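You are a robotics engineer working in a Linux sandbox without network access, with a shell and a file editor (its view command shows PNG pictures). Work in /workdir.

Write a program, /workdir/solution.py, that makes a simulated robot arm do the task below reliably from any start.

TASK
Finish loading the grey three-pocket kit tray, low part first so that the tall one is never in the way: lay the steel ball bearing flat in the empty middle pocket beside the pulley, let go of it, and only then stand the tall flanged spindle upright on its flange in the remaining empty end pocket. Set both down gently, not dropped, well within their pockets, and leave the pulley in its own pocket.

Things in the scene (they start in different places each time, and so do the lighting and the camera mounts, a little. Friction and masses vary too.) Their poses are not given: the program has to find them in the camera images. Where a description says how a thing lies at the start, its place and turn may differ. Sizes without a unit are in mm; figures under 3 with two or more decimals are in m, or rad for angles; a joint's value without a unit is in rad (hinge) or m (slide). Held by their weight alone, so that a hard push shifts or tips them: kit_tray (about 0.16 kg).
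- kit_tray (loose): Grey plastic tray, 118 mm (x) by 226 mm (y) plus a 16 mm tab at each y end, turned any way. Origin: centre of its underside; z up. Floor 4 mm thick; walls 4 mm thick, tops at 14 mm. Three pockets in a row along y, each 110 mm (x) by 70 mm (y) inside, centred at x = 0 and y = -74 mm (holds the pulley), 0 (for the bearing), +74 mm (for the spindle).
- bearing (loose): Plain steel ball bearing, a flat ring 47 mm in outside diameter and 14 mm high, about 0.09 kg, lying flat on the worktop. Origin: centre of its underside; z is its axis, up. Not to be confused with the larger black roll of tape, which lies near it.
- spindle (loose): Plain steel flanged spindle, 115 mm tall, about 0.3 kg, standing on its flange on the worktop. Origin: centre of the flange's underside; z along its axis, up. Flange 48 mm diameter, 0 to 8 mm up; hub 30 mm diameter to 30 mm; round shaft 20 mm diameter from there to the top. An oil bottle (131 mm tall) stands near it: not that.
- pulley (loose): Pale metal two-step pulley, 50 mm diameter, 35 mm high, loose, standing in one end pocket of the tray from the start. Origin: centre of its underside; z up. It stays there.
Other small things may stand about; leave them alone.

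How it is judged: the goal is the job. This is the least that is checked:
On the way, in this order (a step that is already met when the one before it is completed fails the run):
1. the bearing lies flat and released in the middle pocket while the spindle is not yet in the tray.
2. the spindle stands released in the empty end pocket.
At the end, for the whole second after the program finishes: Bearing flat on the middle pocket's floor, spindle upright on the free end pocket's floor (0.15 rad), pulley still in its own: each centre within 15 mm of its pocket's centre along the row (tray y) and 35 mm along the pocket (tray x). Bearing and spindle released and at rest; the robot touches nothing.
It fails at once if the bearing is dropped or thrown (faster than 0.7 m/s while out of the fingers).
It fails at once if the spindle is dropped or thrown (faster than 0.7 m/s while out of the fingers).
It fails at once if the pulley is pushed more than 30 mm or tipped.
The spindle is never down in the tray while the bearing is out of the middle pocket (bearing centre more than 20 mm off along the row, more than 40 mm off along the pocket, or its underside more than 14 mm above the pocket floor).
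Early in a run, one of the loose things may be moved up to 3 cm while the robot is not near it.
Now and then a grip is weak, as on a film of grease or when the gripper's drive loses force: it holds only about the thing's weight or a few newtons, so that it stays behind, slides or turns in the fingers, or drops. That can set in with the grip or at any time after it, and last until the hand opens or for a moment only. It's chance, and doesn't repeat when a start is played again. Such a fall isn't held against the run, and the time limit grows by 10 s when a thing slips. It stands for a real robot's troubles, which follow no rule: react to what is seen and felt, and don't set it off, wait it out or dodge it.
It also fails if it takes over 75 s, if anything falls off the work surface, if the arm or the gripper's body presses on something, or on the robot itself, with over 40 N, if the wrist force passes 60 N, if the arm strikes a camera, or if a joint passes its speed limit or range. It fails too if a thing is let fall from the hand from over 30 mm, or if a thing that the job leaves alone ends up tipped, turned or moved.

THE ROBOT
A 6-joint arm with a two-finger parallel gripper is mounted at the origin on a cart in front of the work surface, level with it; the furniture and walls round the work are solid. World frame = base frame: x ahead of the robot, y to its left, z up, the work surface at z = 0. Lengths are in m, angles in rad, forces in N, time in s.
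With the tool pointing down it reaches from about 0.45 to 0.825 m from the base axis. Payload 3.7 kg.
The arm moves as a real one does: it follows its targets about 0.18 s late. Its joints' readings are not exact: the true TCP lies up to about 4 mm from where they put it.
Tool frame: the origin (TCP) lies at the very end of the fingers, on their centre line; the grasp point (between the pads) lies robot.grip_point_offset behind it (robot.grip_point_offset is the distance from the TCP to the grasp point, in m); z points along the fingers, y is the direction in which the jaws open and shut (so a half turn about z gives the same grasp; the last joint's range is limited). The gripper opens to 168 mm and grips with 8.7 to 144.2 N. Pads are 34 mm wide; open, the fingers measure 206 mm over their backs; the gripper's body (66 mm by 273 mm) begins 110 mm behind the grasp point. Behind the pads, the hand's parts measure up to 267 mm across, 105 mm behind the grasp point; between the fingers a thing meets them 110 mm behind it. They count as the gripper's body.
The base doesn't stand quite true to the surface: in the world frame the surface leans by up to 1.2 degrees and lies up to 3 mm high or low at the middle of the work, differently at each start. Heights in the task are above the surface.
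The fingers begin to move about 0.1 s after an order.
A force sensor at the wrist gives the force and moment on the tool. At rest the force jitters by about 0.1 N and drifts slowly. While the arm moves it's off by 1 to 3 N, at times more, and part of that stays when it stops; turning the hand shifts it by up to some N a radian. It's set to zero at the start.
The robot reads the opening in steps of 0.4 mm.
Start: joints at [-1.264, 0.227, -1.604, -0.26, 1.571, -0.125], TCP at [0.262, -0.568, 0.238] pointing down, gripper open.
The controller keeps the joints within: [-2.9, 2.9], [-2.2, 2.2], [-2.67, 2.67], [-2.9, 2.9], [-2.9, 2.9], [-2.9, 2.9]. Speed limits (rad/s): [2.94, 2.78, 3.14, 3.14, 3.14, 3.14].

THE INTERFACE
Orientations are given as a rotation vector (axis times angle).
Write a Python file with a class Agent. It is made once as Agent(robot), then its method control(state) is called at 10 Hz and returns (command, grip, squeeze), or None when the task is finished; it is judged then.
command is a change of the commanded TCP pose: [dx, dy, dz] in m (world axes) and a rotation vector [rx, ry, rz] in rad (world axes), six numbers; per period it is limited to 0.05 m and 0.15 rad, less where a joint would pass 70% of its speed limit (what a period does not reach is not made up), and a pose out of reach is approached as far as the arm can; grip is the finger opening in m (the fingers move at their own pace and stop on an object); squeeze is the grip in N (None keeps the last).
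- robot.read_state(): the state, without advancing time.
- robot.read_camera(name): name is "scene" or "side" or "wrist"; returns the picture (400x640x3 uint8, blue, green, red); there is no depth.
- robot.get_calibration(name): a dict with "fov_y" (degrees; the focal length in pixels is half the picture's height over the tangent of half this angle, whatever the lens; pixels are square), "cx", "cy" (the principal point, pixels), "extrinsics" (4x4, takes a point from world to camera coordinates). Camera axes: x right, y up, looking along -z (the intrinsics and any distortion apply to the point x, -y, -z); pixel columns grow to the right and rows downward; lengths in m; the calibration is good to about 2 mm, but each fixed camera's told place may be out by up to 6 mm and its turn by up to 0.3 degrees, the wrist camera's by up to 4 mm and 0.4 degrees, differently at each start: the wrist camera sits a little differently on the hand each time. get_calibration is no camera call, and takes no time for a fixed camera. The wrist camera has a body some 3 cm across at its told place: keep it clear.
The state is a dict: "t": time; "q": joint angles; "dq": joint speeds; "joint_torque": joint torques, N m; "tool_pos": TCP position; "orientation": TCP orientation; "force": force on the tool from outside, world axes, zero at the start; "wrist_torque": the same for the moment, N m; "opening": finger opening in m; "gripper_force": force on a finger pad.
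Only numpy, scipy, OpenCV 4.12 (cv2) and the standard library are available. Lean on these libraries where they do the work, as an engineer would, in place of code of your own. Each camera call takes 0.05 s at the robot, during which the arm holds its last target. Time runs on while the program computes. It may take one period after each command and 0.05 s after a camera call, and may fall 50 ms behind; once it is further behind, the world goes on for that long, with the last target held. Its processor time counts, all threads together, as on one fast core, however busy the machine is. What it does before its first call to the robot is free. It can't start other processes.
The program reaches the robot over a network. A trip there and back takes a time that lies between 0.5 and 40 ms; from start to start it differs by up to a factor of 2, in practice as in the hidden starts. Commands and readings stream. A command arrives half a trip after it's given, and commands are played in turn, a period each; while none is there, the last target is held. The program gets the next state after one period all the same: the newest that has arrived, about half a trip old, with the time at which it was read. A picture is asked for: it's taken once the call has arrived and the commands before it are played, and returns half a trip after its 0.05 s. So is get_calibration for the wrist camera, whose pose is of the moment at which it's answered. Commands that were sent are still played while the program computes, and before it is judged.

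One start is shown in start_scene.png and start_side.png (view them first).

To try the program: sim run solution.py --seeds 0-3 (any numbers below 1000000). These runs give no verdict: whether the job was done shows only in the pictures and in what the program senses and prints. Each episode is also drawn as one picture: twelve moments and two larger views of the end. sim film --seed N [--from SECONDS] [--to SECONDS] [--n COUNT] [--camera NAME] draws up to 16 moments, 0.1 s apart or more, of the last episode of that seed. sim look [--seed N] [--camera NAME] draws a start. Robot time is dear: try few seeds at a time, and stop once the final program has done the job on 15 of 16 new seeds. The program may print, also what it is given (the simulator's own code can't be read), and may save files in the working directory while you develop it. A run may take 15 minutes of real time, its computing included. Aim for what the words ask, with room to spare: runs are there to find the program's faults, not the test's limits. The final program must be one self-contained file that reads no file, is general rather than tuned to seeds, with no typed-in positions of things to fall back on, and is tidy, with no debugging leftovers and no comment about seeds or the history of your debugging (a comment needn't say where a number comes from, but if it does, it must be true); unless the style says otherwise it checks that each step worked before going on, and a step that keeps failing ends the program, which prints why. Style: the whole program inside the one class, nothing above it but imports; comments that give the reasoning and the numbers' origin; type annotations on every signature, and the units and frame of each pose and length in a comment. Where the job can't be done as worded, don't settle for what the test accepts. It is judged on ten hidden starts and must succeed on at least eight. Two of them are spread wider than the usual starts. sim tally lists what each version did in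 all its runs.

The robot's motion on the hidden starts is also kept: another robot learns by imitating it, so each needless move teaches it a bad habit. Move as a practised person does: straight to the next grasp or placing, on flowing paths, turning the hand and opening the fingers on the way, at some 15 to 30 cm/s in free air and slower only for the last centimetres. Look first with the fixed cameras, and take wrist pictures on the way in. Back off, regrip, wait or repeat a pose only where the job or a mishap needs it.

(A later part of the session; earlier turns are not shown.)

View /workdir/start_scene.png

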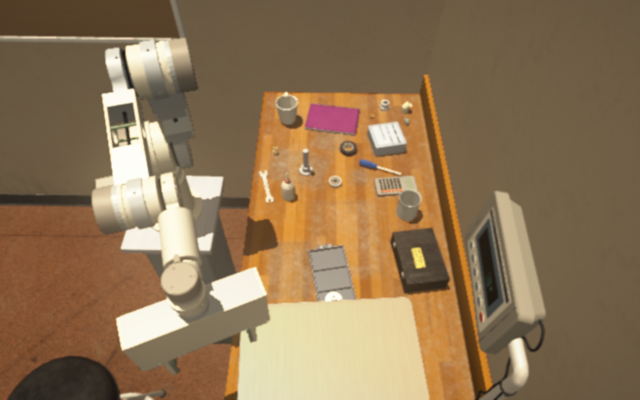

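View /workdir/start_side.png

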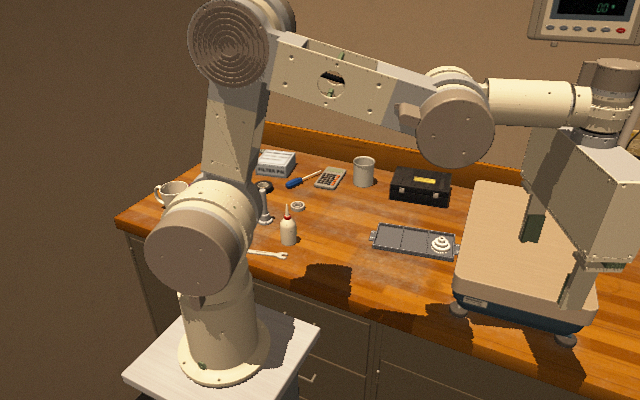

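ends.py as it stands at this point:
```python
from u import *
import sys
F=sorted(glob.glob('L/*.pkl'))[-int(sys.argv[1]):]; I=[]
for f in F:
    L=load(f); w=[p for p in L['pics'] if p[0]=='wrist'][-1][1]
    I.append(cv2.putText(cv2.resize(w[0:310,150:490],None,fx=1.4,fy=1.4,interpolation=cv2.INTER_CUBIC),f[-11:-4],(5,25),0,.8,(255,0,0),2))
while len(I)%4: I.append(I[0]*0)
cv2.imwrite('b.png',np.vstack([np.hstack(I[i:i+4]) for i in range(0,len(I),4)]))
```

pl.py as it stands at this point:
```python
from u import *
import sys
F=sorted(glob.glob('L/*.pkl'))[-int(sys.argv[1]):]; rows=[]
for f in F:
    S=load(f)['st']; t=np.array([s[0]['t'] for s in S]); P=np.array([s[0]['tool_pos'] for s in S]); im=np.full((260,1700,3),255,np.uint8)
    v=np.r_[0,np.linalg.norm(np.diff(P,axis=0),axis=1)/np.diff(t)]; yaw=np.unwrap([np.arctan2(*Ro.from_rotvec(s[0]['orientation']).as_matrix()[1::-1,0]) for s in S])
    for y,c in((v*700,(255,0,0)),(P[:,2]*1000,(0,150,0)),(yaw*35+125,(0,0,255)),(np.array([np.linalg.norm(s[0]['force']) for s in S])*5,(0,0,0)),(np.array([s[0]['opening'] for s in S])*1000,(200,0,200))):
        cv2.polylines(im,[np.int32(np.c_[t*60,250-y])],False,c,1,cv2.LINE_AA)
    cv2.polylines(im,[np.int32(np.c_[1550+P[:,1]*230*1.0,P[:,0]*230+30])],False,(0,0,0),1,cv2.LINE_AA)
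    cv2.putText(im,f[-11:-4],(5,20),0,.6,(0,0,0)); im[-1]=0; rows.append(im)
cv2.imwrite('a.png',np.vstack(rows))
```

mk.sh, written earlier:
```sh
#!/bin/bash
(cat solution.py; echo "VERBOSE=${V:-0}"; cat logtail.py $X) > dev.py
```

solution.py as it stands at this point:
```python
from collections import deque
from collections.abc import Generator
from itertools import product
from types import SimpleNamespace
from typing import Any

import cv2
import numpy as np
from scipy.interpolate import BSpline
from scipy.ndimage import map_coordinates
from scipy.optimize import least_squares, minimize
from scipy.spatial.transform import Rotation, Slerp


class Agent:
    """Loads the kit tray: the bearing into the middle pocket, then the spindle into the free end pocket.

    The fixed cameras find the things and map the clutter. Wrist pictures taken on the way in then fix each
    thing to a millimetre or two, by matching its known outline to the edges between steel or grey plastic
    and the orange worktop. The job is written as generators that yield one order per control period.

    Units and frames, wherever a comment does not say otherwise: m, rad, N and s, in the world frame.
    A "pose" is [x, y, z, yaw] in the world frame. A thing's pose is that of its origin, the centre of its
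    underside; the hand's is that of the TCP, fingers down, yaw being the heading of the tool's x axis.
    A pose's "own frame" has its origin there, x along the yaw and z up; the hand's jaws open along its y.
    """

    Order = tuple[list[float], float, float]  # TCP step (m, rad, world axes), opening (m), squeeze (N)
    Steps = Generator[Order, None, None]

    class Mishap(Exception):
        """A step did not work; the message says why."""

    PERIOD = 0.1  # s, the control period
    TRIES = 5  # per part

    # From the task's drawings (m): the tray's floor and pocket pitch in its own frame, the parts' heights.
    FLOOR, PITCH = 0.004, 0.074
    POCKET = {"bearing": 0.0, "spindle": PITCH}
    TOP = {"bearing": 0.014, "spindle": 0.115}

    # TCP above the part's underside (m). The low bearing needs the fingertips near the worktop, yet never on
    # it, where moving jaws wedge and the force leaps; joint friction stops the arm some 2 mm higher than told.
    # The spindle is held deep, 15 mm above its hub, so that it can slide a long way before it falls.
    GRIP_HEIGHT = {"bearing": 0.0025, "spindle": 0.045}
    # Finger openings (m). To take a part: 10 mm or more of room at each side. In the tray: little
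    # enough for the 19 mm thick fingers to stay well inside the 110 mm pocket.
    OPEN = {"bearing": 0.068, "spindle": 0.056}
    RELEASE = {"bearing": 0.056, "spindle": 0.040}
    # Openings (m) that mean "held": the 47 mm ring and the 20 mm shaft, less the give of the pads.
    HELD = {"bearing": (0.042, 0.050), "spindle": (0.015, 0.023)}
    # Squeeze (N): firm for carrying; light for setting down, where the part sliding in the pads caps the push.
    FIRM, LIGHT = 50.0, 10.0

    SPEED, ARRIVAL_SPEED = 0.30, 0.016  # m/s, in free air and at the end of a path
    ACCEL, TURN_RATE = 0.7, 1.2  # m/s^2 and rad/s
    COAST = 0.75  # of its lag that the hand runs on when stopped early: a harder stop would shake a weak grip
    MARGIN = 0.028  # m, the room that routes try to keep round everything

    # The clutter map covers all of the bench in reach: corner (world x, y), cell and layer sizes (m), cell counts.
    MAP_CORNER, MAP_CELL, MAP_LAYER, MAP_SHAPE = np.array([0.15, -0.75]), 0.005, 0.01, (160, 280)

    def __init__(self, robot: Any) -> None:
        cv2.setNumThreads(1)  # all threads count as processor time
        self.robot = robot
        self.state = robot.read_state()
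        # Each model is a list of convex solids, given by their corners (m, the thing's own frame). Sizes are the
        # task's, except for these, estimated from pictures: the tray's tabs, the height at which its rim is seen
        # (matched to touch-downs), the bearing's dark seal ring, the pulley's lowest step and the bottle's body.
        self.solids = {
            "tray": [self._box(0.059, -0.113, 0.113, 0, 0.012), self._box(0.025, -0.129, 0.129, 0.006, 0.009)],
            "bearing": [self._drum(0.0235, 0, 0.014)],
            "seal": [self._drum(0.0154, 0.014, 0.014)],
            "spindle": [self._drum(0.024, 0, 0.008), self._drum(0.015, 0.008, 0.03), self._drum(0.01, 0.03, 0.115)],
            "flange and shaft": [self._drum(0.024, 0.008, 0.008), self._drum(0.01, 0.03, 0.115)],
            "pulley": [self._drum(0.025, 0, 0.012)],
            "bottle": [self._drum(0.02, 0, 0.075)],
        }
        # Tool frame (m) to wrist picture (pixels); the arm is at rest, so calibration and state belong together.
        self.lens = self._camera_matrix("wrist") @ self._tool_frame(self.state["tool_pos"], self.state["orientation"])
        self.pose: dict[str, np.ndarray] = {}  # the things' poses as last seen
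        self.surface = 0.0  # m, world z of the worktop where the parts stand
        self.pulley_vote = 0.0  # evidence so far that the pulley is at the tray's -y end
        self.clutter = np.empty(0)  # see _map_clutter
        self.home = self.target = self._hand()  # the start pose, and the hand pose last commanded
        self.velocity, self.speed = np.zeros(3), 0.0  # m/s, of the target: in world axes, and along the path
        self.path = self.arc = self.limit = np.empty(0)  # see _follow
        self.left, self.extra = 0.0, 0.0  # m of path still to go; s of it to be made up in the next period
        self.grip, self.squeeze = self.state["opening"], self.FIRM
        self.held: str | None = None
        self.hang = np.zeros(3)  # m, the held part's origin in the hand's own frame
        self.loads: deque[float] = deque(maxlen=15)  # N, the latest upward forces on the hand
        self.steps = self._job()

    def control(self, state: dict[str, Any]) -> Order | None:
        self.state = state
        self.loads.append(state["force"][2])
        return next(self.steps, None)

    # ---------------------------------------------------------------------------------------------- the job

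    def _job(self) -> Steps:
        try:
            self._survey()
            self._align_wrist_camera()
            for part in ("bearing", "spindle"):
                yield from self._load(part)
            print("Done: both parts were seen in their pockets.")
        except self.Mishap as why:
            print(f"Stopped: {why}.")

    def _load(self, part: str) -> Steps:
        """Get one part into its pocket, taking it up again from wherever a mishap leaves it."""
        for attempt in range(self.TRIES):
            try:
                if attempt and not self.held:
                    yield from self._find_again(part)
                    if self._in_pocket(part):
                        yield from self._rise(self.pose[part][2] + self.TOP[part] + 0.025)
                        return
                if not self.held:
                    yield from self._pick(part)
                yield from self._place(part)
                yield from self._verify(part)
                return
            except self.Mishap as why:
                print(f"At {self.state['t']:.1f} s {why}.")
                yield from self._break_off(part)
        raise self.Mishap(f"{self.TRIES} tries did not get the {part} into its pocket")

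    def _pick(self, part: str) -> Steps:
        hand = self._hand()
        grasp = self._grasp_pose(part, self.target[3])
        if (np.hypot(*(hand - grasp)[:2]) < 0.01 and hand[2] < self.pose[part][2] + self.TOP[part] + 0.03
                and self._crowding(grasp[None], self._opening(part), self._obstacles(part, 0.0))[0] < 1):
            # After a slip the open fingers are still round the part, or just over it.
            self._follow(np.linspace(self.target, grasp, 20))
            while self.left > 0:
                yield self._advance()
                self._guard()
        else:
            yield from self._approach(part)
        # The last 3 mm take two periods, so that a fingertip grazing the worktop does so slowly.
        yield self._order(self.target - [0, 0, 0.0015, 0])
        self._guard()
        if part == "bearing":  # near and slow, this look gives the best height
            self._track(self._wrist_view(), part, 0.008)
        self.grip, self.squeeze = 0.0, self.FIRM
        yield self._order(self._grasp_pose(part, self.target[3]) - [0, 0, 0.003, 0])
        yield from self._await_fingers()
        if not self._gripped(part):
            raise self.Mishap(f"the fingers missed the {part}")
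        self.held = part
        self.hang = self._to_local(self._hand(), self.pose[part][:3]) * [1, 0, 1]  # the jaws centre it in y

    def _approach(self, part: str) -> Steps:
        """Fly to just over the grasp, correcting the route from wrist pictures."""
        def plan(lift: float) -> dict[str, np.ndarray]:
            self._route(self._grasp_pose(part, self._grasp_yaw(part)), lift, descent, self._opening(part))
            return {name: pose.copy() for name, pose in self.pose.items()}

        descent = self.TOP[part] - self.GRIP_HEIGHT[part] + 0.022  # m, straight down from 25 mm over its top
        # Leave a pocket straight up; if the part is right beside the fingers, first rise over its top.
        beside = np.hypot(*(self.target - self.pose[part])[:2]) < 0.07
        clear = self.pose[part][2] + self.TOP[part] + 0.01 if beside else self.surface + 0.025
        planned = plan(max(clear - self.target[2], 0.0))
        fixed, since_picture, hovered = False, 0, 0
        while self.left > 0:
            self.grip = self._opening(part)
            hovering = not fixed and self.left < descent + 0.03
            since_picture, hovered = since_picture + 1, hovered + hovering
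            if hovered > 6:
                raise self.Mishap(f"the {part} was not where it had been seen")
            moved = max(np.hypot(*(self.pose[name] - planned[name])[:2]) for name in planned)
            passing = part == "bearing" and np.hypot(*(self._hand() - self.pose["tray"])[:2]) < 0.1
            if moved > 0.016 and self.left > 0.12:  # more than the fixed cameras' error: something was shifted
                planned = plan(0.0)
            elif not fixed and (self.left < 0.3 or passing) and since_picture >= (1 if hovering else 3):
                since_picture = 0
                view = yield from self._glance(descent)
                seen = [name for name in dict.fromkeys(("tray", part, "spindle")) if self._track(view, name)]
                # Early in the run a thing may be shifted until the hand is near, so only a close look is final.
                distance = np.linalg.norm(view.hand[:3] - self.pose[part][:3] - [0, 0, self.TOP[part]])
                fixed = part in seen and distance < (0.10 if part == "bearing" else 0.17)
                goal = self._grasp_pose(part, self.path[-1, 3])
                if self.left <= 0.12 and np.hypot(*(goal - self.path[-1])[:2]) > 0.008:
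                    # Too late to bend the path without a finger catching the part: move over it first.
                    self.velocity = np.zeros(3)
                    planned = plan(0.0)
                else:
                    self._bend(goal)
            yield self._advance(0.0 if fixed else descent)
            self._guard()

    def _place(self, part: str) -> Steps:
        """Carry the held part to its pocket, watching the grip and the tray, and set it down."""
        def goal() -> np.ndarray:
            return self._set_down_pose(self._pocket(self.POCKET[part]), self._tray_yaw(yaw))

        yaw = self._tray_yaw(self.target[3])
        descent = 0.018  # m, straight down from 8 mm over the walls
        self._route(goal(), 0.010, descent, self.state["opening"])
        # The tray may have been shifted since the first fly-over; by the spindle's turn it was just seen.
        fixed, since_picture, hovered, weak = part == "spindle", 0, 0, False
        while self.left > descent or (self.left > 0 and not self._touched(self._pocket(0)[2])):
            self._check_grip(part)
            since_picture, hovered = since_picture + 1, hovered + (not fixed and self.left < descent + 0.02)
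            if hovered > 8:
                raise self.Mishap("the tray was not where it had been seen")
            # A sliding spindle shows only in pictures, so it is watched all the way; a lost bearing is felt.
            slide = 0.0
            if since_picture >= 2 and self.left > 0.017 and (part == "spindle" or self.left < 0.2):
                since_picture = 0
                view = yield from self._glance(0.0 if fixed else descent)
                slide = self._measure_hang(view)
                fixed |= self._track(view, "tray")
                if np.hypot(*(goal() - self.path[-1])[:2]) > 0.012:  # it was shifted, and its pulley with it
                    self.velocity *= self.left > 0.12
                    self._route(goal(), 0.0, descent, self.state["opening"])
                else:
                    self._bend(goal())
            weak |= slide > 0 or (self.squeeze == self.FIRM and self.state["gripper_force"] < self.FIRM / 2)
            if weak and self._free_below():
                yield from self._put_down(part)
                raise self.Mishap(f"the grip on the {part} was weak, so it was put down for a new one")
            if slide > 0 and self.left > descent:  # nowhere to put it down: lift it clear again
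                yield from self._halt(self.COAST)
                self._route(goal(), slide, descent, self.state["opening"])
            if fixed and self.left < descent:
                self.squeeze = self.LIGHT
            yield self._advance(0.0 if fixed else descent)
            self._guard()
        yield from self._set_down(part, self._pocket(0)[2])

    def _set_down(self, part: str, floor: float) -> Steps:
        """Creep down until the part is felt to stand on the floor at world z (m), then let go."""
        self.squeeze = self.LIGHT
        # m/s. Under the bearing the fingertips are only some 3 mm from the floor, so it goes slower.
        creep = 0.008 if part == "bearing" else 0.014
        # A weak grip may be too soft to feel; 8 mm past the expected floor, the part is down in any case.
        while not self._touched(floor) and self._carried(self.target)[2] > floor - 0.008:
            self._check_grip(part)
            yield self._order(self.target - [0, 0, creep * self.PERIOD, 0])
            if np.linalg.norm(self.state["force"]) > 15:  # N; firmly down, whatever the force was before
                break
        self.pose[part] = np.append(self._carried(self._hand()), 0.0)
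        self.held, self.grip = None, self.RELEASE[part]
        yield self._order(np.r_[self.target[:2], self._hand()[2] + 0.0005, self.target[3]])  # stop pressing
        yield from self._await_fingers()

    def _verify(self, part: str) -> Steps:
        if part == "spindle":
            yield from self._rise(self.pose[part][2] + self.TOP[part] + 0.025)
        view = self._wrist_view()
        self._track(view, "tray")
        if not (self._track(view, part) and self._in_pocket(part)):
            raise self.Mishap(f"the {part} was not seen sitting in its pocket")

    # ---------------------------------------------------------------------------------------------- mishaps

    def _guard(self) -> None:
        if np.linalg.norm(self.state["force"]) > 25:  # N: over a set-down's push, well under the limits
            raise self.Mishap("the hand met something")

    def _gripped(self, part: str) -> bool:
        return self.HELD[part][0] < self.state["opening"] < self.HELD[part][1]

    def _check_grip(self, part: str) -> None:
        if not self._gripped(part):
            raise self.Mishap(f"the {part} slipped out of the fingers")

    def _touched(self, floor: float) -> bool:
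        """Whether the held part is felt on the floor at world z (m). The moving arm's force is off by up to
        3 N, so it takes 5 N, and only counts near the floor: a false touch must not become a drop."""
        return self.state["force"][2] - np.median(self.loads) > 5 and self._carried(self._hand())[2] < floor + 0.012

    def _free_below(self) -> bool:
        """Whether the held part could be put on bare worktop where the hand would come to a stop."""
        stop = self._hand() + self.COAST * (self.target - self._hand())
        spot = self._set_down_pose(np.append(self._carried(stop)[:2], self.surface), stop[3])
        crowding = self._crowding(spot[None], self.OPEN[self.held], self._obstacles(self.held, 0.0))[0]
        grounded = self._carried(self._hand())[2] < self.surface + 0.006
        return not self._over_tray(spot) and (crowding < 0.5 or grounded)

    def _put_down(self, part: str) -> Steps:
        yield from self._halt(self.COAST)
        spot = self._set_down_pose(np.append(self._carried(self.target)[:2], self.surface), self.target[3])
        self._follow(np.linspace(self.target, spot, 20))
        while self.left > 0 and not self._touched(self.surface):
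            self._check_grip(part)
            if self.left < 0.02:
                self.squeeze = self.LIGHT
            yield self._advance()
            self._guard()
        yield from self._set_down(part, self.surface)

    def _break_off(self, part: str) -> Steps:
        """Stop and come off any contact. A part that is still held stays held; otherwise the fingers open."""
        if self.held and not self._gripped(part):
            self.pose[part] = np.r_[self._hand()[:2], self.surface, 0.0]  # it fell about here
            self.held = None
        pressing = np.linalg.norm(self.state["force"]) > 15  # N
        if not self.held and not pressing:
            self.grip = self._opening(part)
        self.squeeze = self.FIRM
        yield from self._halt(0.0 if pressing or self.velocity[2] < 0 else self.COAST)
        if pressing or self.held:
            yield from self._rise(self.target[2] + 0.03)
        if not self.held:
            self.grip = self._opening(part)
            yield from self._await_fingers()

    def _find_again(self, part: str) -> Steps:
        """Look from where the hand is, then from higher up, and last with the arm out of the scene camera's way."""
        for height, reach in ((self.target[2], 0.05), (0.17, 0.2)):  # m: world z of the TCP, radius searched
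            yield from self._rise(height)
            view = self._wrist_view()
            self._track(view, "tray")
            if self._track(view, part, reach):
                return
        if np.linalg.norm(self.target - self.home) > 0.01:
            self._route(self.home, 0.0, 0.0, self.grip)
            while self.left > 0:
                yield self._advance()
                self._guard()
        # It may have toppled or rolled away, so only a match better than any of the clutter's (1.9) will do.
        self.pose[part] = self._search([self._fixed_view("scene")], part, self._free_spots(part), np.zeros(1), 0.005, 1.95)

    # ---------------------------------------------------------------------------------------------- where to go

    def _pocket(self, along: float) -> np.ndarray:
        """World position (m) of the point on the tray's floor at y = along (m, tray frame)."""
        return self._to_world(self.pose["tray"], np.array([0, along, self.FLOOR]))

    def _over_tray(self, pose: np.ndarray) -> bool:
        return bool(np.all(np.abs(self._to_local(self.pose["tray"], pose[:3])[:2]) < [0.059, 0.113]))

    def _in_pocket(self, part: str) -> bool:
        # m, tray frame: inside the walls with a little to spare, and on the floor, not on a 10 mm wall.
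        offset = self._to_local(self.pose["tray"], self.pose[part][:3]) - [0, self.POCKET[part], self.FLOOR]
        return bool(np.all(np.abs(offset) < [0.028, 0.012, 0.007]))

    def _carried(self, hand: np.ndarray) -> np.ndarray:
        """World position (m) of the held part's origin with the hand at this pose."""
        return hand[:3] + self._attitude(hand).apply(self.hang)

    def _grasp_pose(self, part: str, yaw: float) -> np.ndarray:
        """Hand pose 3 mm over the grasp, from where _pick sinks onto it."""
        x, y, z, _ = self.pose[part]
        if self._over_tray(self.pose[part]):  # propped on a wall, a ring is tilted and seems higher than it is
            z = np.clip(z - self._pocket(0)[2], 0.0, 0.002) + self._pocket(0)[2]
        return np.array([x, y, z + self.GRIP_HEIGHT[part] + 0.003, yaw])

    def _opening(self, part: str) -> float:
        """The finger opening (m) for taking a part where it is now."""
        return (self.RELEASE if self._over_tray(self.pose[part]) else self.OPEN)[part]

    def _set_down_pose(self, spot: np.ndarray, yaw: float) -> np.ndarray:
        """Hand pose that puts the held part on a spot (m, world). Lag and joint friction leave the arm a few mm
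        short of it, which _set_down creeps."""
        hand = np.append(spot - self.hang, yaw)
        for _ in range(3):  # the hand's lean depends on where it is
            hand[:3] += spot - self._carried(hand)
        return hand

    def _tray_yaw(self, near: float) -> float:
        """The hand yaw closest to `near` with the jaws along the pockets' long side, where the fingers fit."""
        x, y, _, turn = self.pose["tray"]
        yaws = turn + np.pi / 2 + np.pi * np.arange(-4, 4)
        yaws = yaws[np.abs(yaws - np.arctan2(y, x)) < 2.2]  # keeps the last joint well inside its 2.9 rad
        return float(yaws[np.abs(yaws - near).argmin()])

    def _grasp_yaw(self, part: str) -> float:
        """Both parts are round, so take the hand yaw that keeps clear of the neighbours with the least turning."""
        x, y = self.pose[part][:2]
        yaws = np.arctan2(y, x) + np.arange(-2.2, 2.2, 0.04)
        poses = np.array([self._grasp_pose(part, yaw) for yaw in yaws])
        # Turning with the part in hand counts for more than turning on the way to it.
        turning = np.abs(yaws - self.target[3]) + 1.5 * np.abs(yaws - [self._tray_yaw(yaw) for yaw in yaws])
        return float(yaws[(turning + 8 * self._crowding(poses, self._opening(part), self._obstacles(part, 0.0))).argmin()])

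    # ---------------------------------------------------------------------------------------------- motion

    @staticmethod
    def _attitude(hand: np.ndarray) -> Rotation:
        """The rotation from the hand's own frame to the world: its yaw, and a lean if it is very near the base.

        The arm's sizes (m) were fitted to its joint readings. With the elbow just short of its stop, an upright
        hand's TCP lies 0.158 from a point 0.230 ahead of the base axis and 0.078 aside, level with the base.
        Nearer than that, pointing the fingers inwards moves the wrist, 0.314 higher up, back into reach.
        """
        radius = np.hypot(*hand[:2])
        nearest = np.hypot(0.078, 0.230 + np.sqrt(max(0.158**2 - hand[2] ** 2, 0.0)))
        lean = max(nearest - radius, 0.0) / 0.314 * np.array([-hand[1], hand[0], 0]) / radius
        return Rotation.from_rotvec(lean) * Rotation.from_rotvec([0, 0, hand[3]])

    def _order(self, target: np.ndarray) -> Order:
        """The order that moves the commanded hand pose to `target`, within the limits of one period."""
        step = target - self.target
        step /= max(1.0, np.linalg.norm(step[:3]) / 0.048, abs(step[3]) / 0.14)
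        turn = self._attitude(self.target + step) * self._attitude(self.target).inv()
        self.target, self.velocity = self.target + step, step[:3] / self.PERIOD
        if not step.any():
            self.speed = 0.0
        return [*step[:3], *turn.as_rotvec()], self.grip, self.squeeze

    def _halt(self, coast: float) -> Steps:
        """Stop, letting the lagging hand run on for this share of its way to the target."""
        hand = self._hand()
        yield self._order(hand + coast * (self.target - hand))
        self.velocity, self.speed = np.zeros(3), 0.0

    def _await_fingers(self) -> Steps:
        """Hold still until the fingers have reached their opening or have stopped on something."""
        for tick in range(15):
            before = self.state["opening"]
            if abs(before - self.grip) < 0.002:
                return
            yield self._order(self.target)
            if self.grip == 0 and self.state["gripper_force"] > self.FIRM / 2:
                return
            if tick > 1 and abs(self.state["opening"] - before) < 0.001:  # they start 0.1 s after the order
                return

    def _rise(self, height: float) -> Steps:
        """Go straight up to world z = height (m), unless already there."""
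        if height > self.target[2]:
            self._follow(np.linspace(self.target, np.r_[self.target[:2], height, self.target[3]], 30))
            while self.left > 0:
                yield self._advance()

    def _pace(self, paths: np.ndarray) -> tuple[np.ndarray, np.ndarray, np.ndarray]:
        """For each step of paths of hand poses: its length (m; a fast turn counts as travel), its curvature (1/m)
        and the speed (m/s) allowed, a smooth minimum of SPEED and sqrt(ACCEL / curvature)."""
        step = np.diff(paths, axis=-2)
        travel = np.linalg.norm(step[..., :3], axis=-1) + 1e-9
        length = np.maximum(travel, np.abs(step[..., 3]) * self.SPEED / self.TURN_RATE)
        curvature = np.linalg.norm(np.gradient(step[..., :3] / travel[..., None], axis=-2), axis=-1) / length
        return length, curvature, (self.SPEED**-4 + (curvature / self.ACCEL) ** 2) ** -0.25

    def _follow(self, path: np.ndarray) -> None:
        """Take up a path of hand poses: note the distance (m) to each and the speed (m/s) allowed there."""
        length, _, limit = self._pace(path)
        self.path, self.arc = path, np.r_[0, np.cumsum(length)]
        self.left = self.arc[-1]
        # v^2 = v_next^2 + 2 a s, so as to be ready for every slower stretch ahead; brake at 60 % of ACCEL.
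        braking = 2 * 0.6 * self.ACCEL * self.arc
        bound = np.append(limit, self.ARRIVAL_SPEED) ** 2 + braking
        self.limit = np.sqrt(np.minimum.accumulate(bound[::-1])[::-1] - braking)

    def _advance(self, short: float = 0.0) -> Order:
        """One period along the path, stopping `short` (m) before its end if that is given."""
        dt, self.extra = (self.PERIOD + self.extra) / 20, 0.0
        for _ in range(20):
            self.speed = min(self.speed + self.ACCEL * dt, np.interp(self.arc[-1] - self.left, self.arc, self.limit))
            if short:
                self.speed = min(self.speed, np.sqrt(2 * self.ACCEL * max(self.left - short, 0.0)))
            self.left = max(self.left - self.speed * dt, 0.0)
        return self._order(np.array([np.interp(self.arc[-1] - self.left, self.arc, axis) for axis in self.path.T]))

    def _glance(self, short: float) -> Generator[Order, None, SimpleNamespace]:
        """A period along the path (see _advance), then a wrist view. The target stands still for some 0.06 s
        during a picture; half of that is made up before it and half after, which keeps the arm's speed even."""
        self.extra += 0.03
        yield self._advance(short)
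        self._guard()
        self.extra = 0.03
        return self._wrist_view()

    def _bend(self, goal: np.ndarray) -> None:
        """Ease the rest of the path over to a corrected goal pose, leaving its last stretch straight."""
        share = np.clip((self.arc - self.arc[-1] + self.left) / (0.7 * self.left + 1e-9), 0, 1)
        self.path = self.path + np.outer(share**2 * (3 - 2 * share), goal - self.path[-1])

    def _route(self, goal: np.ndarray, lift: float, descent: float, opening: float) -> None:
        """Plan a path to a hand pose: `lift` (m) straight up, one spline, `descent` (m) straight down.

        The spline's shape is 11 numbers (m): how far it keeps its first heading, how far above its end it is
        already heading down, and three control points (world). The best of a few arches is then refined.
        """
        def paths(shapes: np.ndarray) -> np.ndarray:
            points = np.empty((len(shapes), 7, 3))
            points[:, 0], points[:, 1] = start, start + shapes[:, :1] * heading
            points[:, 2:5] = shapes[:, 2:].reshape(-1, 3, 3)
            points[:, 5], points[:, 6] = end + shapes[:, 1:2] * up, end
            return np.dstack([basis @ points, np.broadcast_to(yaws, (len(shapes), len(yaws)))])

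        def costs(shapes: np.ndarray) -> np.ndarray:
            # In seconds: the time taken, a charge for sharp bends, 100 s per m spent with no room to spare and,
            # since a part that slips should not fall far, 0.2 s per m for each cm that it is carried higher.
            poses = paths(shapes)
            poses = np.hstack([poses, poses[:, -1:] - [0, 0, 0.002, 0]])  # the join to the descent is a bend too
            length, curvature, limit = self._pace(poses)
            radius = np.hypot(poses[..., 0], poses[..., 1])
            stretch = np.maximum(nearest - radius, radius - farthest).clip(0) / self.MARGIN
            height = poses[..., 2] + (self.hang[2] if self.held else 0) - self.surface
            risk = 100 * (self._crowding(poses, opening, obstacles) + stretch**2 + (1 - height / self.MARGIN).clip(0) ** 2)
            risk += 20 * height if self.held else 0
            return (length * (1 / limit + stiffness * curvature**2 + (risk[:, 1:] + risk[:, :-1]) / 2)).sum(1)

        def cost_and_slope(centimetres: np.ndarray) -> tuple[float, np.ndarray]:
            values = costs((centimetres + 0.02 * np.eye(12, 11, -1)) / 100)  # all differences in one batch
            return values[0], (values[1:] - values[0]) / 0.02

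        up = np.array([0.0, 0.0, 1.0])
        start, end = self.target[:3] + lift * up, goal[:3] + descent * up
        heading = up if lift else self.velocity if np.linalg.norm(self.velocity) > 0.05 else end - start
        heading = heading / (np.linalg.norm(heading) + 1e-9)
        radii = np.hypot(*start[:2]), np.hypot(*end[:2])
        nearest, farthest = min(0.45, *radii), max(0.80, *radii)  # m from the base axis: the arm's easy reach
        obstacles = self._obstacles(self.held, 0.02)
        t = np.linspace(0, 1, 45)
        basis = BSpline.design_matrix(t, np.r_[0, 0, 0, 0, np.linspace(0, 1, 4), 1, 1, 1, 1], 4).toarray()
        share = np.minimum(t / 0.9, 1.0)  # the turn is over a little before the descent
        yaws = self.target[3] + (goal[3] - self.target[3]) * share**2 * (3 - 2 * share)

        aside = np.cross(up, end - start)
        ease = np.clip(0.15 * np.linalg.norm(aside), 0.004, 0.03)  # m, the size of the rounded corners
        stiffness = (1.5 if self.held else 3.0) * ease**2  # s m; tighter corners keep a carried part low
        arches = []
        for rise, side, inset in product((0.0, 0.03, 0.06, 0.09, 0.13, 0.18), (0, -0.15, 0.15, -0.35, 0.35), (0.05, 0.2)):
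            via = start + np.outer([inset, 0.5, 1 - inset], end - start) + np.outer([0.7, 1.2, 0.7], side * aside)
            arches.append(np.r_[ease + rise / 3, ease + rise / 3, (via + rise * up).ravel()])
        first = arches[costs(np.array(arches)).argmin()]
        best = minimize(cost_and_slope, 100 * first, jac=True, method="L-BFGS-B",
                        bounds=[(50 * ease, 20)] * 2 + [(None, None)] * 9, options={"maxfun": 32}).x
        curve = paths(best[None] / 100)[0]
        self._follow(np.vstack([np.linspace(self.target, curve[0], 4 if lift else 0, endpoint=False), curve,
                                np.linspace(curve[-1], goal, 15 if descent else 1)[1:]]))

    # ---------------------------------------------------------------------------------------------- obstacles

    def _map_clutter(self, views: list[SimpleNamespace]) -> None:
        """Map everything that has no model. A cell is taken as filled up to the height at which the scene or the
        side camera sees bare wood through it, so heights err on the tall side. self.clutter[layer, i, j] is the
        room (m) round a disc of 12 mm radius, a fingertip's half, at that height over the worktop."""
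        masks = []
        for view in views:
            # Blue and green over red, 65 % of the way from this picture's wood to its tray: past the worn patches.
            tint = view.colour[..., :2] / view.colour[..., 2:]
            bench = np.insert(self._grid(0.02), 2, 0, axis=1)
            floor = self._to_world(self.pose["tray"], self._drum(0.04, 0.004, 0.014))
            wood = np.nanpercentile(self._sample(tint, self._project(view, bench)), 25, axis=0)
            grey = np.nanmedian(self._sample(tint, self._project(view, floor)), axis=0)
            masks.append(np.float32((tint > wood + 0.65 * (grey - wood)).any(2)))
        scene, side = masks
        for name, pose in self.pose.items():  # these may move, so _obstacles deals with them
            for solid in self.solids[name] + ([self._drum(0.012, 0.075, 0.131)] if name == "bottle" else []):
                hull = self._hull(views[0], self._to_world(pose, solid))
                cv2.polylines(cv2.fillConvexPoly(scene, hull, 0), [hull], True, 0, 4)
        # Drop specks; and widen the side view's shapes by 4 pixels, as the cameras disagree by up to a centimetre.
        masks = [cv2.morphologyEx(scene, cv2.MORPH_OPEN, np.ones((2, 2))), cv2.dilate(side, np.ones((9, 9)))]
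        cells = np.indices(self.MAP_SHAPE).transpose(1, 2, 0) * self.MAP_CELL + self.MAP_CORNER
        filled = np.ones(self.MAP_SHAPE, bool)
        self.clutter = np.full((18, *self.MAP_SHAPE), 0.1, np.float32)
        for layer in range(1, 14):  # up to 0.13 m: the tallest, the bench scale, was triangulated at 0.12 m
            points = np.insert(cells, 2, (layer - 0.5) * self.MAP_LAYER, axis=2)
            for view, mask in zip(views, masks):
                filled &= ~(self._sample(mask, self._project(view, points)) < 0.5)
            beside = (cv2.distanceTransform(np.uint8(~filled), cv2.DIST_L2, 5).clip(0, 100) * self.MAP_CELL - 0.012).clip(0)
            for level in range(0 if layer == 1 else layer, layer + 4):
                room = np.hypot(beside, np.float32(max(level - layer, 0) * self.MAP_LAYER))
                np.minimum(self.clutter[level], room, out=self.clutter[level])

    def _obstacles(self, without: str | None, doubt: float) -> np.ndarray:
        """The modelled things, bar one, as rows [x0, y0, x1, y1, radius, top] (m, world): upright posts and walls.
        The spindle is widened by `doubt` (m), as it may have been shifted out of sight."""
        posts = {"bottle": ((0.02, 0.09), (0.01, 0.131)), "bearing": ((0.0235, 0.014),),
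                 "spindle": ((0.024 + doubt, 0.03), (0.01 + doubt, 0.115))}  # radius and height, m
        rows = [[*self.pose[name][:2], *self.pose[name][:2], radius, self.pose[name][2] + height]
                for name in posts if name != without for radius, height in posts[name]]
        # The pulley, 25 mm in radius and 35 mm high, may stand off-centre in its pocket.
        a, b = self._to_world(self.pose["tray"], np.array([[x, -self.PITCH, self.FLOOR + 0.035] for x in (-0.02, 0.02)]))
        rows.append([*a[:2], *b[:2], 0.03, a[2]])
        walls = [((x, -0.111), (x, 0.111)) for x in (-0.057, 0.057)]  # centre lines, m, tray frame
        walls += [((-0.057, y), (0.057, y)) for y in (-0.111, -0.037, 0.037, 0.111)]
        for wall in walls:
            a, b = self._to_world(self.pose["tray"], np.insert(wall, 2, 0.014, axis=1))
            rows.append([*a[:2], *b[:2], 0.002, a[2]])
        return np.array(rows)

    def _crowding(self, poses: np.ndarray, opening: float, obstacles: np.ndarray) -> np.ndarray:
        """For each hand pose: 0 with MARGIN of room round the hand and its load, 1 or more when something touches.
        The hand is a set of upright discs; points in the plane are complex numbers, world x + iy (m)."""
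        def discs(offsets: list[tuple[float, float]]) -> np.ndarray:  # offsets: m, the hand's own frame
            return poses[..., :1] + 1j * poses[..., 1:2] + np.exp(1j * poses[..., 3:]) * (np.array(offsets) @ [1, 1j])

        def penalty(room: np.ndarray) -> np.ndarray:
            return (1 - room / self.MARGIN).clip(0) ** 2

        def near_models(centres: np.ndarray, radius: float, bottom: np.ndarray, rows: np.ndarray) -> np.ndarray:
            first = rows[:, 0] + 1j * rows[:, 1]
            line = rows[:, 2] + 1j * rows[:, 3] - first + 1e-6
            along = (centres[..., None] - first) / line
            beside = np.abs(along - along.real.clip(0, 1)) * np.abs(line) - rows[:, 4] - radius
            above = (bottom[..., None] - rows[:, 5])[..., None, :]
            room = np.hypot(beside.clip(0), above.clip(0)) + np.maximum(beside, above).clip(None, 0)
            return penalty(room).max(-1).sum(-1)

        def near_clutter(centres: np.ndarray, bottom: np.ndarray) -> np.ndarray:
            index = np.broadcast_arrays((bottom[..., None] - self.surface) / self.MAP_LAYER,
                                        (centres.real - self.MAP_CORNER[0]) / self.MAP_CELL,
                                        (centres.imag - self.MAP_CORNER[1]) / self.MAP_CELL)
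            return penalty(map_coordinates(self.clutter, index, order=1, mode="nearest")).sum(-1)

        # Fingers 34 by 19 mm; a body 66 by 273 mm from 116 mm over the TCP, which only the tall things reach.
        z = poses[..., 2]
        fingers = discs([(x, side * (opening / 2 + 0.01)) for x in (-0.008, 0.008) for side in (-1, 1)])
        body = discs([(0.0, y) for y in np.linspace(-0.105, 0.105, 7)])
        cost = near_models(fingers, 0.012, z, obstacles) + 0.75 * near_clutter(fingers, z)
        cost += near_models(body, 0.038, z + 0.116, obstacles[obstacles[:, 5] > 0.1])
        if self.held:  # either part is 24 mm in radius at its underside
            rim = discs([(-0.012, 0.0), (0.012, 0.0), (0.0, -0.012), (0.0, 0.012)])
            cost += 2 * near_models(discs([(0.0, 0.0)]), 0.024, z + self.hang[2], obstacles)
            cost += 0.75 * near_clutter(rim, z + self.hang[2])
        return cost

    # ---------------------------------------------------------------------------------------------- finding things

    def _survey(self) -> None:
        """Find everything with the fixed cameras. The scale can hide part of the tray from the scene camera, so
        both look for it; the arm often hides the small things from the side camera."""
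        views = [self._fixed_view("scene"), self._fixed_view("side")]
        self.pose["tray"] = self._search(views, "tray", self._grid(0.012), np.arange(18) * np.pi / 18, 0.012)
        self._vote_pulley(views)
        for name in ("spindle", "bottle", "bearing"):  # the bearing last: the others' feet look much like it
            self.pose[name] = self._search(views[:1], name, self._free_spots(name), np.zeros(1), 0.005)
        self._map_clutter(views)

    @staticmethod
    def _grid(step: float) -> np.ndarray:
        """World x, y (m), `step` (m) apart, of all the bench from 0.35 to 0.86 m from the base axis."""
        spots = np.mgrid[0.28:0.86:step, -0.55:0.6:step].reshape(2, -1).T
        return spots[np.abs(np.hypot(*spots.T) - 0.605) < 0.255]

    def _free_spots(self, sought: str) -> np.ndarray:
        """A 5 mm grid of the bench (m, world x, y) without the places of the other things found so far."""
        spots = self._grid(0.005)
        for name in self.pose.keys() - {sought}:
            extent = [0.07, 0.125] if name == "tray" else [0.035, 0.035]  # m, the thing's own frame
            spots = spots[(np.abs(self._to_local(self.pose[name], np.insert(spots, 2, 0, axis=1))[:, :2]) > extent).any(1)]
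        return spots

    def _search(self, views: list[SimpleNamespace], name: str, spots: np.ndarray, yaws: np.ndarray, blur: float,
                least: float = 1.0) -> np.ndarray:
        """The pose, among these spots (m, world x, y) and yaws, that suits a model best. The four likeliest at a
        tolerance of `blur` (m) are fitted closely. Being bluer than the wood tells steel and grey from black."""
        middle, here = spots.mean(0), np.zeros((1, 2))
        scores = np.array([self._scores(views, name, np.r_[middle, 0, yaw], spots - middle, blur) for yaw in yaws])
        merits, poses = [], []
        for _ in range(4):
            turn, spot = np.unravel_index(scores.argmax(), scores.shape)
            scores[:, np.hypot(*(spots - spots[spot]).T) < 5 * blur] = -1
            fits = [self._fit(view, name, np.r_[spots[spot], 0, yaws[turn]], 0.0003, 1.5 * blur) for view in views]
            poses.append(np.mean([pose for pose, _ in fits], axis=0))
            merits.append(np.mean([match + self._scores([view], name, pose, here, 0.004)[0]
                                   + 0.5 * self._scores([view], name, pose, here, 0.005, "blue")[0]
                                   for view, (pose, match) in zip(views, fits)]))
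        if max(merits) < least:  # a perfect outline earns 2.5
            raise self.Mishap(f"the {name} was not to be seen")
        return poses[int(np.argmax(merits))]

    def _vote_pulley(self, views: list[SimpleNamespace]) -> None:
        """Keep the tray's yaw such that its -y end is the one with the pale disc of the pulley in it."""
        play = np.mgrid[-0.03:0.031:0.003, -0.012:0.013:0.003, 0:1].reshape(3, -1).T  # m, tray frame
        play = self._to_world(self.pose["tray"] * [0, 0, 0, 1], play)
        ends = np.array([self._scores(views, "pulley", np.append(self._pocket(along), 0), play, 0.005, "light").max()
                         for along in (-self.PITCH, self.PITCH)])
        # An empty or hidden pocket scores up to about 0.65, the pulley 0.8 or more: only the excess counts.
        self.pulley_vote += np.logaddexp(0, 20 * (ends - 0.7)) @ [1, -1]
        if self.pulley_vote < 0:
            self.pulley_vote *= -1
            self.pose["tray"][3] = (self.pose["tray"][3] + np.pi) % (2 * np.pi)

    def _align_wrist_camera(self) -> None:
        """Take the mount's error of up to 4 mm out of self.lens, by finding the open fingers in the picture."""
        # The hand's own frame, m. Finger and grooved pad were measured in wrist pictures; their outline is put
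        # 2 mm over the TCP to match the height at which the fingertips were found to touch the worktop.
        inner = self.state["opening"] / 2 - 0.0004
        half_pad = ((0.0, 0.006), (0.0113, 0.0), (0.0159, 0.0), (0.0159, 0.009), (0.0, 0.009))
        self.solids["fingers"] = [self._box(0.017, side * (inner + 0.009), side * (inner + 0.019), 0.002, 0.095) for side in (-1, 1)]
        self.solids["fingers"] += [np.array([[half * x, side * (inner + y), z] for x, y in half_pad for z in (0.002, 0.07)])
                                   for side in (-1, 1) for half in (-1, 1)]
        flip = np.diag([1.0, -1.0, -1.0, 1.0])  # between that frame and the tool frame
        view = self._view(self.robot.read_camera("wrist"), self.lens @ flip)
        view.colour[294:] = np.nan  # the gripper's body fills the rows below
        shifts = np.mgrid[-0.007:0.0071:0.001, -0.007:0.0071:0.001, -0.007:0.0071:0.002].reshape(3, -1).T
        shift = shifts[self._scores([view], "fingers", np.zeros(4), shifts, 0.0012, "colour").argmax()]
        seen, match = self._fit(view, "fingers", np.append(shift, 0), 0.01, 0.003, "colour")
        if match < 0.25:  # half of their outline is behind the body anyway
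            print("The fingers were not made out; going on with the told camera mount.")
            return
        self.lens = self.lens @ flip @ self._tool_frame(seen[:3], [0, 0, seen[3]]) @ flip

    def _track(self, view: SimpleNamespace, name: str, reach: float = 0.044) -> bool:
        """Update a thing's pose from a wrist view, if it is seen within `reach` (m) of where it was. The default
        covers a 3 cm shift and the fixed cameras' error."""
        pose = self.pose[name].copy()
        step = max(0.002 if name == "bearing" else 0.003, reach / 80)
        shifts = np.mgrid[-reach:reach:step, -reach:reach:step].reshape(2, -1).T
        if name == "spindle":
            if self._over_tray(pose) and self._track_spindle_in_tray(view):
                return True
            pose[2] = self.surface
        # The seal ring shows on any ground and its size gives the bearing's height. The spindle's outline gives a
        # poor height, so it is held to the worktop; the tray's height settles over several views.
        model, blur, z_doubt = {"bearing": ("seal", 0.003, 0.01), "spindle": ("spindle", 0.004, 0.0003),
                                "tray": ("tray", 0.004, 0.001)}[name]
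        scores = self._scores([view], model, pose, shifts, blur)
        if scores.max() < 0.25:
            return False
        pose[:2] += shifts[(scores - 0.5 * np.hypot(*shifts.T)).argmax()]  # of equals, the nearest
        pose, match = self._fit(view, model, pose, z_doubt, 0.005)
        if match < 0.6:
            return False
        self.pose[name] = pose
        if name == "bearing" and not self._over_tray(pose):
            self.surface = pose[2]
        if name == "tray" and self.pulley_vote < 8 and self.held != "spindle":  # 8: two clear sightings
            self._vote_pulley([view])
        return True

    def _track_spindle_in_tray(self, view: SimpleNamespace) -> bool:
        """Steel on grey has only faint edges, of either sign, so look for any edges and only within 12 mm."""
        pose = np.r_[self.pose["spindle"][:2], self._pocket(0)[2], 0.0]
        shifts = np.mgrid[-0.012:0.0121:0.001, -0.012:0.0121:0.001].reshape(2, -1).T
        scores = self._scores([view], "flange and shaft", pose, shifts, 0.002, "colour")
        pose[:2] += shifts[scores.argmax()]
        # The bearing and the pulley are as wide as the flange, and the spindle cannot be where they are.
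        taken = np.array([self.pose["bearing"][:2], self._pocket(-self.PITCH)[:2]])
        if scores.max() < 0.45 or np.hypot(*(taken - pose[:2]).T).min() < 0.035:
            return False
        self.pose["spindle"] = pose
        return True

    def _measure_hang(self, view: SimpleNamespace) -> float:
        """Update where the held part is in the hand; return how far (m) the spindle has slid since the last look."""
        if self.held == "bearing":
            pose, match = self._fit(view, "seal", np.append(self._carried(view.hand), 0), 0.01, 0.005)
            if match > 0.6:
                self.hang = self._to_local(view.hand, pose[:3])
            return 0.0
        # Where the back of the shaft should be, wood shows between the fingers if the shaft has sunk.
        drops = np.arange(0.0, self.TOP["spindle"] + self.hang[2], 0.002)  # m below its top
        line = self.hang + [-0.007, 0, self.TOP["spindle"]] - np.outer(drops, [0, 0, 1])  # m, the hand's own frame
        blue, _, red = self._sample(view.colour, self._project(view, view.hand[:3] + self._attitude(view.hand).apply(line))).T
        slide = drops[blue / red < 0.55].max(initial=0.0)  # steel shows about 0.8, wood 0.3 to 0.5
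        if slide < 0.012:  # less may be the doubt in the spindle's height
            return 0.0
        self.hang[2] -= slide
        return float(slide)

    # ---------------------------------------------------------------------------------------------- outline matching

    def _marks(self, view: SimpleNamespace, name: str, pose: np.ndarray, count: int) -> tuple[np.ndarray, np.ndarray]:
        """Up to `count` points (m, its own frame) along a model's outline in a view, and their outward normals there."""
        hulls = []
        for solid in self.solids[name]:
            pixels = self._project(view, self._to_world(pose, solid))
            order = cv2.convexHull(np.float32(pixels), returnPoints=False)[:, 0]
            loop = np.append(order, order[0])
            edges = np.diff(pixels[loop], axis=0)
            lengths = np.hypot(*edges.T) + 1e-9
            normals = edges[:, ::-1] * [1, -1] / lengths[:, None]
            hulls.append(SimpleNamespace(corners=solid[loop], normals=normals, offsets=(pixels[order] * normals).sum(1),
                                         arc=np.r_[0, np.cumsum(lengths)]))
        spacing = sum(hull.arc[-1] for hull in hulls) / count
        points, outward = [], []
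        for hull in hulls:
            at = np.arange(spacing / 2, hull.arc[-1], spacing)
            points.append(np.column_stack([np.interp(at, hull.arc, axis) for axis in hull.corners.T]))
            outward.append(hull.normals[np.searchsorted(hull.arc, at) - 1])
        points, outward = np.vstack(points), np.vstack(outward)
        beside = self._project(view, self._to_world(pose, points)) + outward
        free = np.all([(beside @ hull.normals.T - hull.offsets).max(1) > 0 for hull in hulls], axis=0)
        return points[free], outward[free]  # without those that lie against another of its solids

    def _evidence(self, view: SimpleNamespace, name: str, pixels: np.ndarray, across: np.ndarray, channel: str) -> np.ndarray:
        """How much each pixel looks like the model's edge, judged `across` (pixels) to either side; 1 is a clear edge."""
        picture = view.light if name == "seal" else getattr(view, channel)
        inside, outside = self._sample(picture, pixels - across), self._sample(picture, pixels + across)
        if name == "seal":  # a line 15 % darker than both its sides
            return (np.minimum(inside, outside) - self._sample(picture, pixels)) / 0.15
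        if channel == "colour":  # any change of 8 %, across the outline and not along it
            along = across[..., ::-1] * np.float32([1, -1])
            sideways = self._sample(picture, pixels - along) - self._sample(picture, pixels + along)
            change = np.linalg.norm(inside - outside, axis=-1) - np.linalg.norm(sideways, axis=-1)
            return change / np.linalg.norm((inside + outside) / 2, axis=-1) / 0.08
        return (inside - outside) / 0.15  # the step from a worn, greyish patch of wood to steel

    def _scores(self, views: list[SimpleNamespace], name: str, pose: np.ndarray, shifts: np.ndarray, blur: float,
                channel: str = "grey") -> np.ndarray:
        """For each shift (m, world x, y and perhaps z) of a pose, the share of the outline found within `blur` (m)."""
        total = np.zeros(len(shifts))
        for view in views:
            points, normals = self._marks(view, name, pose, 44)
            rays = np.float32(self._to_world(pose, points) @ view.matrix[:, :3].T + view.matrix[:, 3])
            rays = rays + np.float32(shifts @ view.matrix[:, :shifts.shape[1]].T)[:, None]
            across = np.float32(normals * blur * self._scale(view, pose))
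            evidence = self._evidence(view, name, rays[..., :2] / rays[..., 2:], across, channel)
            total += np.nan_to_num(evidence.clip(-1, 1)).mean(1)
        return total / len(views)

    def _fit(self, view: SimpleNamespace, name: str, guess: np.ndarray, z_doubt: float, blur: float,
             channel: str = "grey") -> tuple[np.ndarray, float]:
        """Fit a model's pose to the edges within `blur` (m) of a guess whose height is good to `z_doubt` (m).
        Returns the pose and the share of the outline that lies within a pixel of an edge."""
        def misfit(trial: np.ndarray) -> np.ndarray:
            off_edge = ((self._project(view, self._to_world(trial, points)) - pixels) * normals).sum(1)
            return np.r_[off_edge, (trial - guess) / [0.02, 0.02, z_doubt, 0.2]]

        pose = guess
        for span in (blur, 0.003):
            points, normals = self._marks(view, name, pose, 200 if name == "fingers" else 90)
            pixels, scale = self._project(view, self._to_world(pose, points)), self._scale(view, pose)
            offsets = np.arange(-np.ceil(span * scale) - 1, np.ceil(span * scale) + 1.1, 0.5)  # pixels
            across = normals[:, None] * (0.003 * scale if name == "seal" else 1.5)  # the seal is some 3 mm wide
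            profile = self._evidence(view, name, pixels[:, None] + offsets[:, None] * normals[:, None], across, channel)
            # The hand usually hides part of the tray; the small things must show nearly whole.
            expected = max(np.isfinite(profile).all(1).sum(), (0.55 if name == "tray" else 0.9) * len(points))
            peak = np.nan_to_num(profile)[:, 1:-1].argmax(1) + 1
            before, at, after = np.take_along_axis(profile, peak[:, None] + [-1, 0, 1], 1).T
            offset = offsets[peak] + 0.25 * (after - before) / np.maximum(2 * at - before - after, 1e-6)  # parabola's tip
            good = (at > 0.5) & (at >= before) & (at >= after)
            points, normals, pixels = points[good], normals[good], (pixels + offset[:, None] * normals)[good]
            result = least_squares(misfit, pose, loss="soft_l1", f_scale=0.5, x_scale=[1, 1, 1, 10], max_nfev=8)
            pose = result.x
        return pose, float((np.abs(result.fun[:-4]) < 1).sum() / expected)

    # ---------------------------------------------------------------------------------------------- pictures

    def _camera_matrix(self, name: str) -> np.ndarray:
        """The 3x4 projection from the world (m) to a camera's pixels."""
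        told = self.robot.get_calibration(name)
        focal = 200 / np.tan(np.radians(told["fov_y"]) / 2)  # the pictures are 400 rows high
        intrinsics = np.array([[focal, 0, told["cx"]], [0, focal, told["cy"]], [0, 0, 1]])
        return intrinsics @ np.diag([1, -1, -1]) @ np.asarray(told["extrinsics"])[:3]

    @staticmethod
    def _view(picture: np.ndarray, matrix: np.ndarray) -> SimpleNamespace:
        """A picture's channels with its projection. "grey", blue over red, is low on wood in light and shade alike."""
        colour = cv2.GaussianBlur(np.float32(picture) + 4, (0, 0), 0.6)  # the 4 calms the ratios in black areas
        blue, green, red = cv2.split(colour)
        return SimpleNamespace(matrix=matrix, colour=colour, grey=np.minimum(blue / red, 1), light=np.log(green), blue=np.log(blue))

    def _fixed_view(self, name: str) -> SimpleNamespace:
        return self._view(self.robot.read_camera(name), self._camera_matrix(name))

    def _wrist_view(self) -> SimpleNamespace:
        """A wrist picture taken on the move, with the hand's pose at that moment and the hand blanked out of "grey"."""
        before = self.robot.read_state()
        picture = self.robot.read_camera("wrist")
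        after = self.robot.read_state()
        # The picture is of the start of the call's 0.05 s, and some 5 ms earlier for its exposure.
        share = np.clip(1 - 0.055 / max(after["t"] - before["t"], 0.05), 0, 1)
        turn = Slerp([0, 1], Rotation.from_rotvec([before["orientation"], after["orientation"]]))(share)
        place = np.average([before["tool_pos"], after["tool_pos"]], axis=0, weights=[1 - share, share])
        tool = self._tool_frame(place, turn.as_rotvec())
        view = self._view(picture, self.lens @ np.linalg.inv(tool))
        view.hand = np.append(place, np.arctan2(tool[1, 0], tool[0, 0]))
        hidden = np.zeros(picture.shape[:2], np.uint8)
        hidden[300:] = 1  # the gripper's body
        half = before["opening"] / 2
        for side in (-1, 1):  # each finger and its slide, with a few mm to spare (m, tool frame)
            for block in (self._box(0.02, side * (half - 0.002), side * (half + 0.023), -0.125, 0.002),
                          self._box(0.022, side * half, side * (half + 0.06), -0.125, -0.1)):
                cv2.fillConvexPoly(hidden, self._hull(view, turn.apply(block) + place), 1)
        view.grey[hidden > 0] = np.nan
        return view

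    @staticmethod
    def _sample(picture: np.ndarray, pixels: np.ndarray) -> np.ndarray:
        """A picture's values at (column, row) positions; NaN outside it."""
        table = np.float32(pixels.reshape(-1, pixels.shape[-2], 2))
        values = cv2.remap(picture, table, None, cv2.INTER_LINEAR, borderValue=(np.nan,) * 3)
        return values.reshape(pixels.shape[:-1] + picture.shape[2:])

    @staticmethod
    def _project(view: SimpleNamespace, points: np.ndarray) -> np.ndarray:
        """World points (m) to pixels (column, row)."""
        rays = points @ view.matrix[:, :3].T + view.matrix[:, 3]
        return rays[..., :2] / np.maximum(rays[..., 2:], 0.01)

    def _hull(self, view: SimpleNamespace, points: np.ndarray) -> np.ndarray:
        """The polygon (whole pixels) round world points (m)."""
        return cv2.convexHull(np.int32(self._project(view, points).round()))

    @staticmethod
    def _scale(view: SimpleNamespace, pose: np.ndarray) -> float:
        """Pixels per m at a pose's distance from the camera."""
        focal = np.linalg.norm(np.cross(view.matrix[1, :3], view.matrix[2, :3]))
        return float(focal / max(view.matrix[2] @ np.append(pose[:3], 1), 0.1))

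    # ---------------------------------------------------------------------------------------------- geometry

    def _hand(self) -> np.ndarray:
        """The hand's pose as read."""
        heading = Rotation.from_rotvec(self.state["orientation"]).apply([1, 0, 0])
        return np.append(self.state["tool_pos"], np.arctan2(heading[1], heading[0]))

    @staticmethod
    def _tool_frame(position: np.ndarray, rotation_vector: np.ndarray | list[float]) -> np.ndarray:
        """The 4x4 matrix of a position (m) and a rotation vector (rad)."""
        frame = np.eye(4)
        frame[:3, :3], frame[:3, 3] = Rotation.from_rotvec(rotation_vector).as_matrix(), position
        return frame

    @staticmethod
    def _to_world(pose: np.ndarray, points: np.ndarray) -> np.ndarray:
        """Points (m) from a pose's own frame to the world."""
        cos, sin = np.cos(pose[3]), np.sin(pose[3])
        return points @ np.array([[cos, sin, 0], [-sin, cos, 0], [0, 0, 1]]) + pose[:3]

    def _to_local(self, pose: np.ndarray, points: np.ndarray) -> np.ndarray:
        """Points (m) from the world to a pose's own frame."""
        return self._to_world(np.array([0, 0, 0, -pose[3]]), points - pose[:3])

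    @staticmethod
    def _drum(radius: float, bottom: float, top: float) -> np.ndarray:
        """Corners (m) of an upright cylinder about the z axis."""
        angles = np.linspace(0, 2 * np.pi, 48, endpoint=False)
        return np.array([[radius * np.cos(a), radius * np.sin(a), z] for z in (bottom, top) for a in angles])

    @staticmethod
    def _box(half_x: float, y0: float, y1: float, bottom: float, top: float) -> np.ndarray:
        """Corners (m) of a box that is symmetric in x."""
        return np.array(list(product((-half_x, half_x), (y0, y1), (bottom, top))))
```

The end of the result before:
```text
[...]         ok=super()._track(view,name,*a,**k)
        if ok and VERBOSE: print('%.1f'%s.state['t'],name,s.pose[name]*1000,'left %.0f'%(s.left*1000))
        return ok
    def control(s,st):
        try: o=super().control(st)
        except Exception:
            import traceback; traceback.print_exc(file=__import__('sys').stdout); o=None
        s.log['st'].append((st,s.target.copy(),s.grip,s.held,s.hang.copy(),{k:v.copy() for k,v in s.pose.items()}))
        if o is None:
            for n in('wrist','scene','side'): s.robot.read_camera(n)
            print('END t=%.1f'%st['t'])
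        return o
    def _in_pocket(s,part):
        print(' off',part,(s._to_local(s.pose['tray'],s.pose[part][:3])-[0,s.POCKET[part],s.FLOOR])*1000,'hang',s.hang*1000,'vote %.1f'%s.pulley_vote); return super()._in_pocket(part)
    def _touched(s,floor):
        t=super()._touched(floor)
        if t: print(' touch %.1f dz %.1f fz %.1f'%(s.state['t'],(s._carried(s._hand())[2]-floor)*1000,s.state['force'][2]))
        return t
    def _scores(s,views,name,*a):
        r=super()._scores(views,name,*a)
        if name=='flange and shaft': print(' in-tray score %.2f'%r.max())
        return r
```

```bash
cd /workdir; python3 - <<'E'
s=open('solution.py').read()
s=s.replace("""            hand[:3] += spot - self._carried(hand)
        return hand
""","""            hand[:3] += spot - self._carried(hand)
        hand[2] = max(hand[2], spot[2] + 0.003)  # should a ring sit high in the pads, the fingertips must creep too
        return hand
""")
open('solution.py','w').write(s)
E
./mk.sh; sim run dev.py --seeds 100-103 | grep -v drawn; python3 ends.py 4; python3 pl.py 4
```

```text
seed 100: ran (22.09 s, 0.72 s of it while the program computed)
  peaks (forces smoothed over 0.04 s; joint_speed as a share of its limit): {'wrist_N': 16.97, 'joint_speed': 0.31}
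  printed:
    LOG 1799226692973
     touch 7.7 dz 1.7 fz 5.1
     off bearing [-1.1  2.   0.6] hang [-0.1 -0.3 -3.2] vote 12.0
     touch 15.3 dz -2.7 fz 12.2
     in-tray score 0.79
     off spindle [-1.2 13.1  0. ] hang [ -0.4  -0.  -46.4] vote 12.0
    At 16.5 s the spindle was not seen sitting in its pocket.
     in-tray score 0.81
     off spindle [-1.  14.1  0. ] hang [ -0.4  -0.  -46.4] vote 12.0
     in-tray score 0.81
     touch 19.4 dz -0.2 fz 9.6
     in-tray score 0.62
     off spindle [-1.3 -1.   0. ] hang [ -0.7  -0.  -47.1] vote 12.0
    Done: both parts were seen in their pockets.
    END t=20.6
seed 101: ran (17.15 s, 0.66 s of it while the program computed)
  peaks (forces smoothed over 0.04 s; joint_speed as a share of its limit): {'wrist_N': 14.88, 'joint_speed': 0.3}
  printed:
    LOG 1799226692973
     touch 8.5 dz -1.9 fz 11.0
     off bearing [ 0.  -1.4 -2. ] hang [-0.4 -0.4 -4.4] vote 12.0
     in-tray score 0.78
     off spindle [-0. -3.  0.] hang [ -0.6  -0.  -46.2] vote 12.0
    Done: both parts were seen in their pockets.
    END t=15.6
seed 102: ran (18.32 s, 0.63 s of it while the program computed)
  peaks (forces smoothed over 0.04 s; joint_speed as a share of its limit): {'wrist_N': 16.57, 'joint_speed': 0.33}
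  printed:
    LOG 1799226692972
     touch 8.4 dz 0.4 fz 7.5
     off bearing [ 1.1  0.5 -0.6] hang [ 0.4  0.  -2.9] vote 3.5
     touch 15.6 dz -1.4 fz 2.6
     in-tray score 0.82
     off spindle [2.1 3.3 0. ] hang [ -0.2   0.  -46.4] vote 8.0
    Done: both parts were seen in their pockets.
    END t=16.8
seed 103: ran (17.25 s, 0.68 s of it while the program computed)
  peaks (forces smoothed over 0.04 s; joint_speed as a share of its limit): {'wrist_N': 17.84, 'joint_speed': 0.36}
  printed:
    LOG 1799226692972
     touch 7.9 dz 1.0 fz 10.8
     off bearing [-1.9 -0.5  0.7] hang [ 1.1  0.  -3.1] vote 8.0
     in-tray score 0.83
     off spindle [-1.2 -3.9  0. ] hang [ -0.1   0.  -46.6] vote 8.0
    Done: both parts were seen in their pockets.
    END t=15.7
4 run
```

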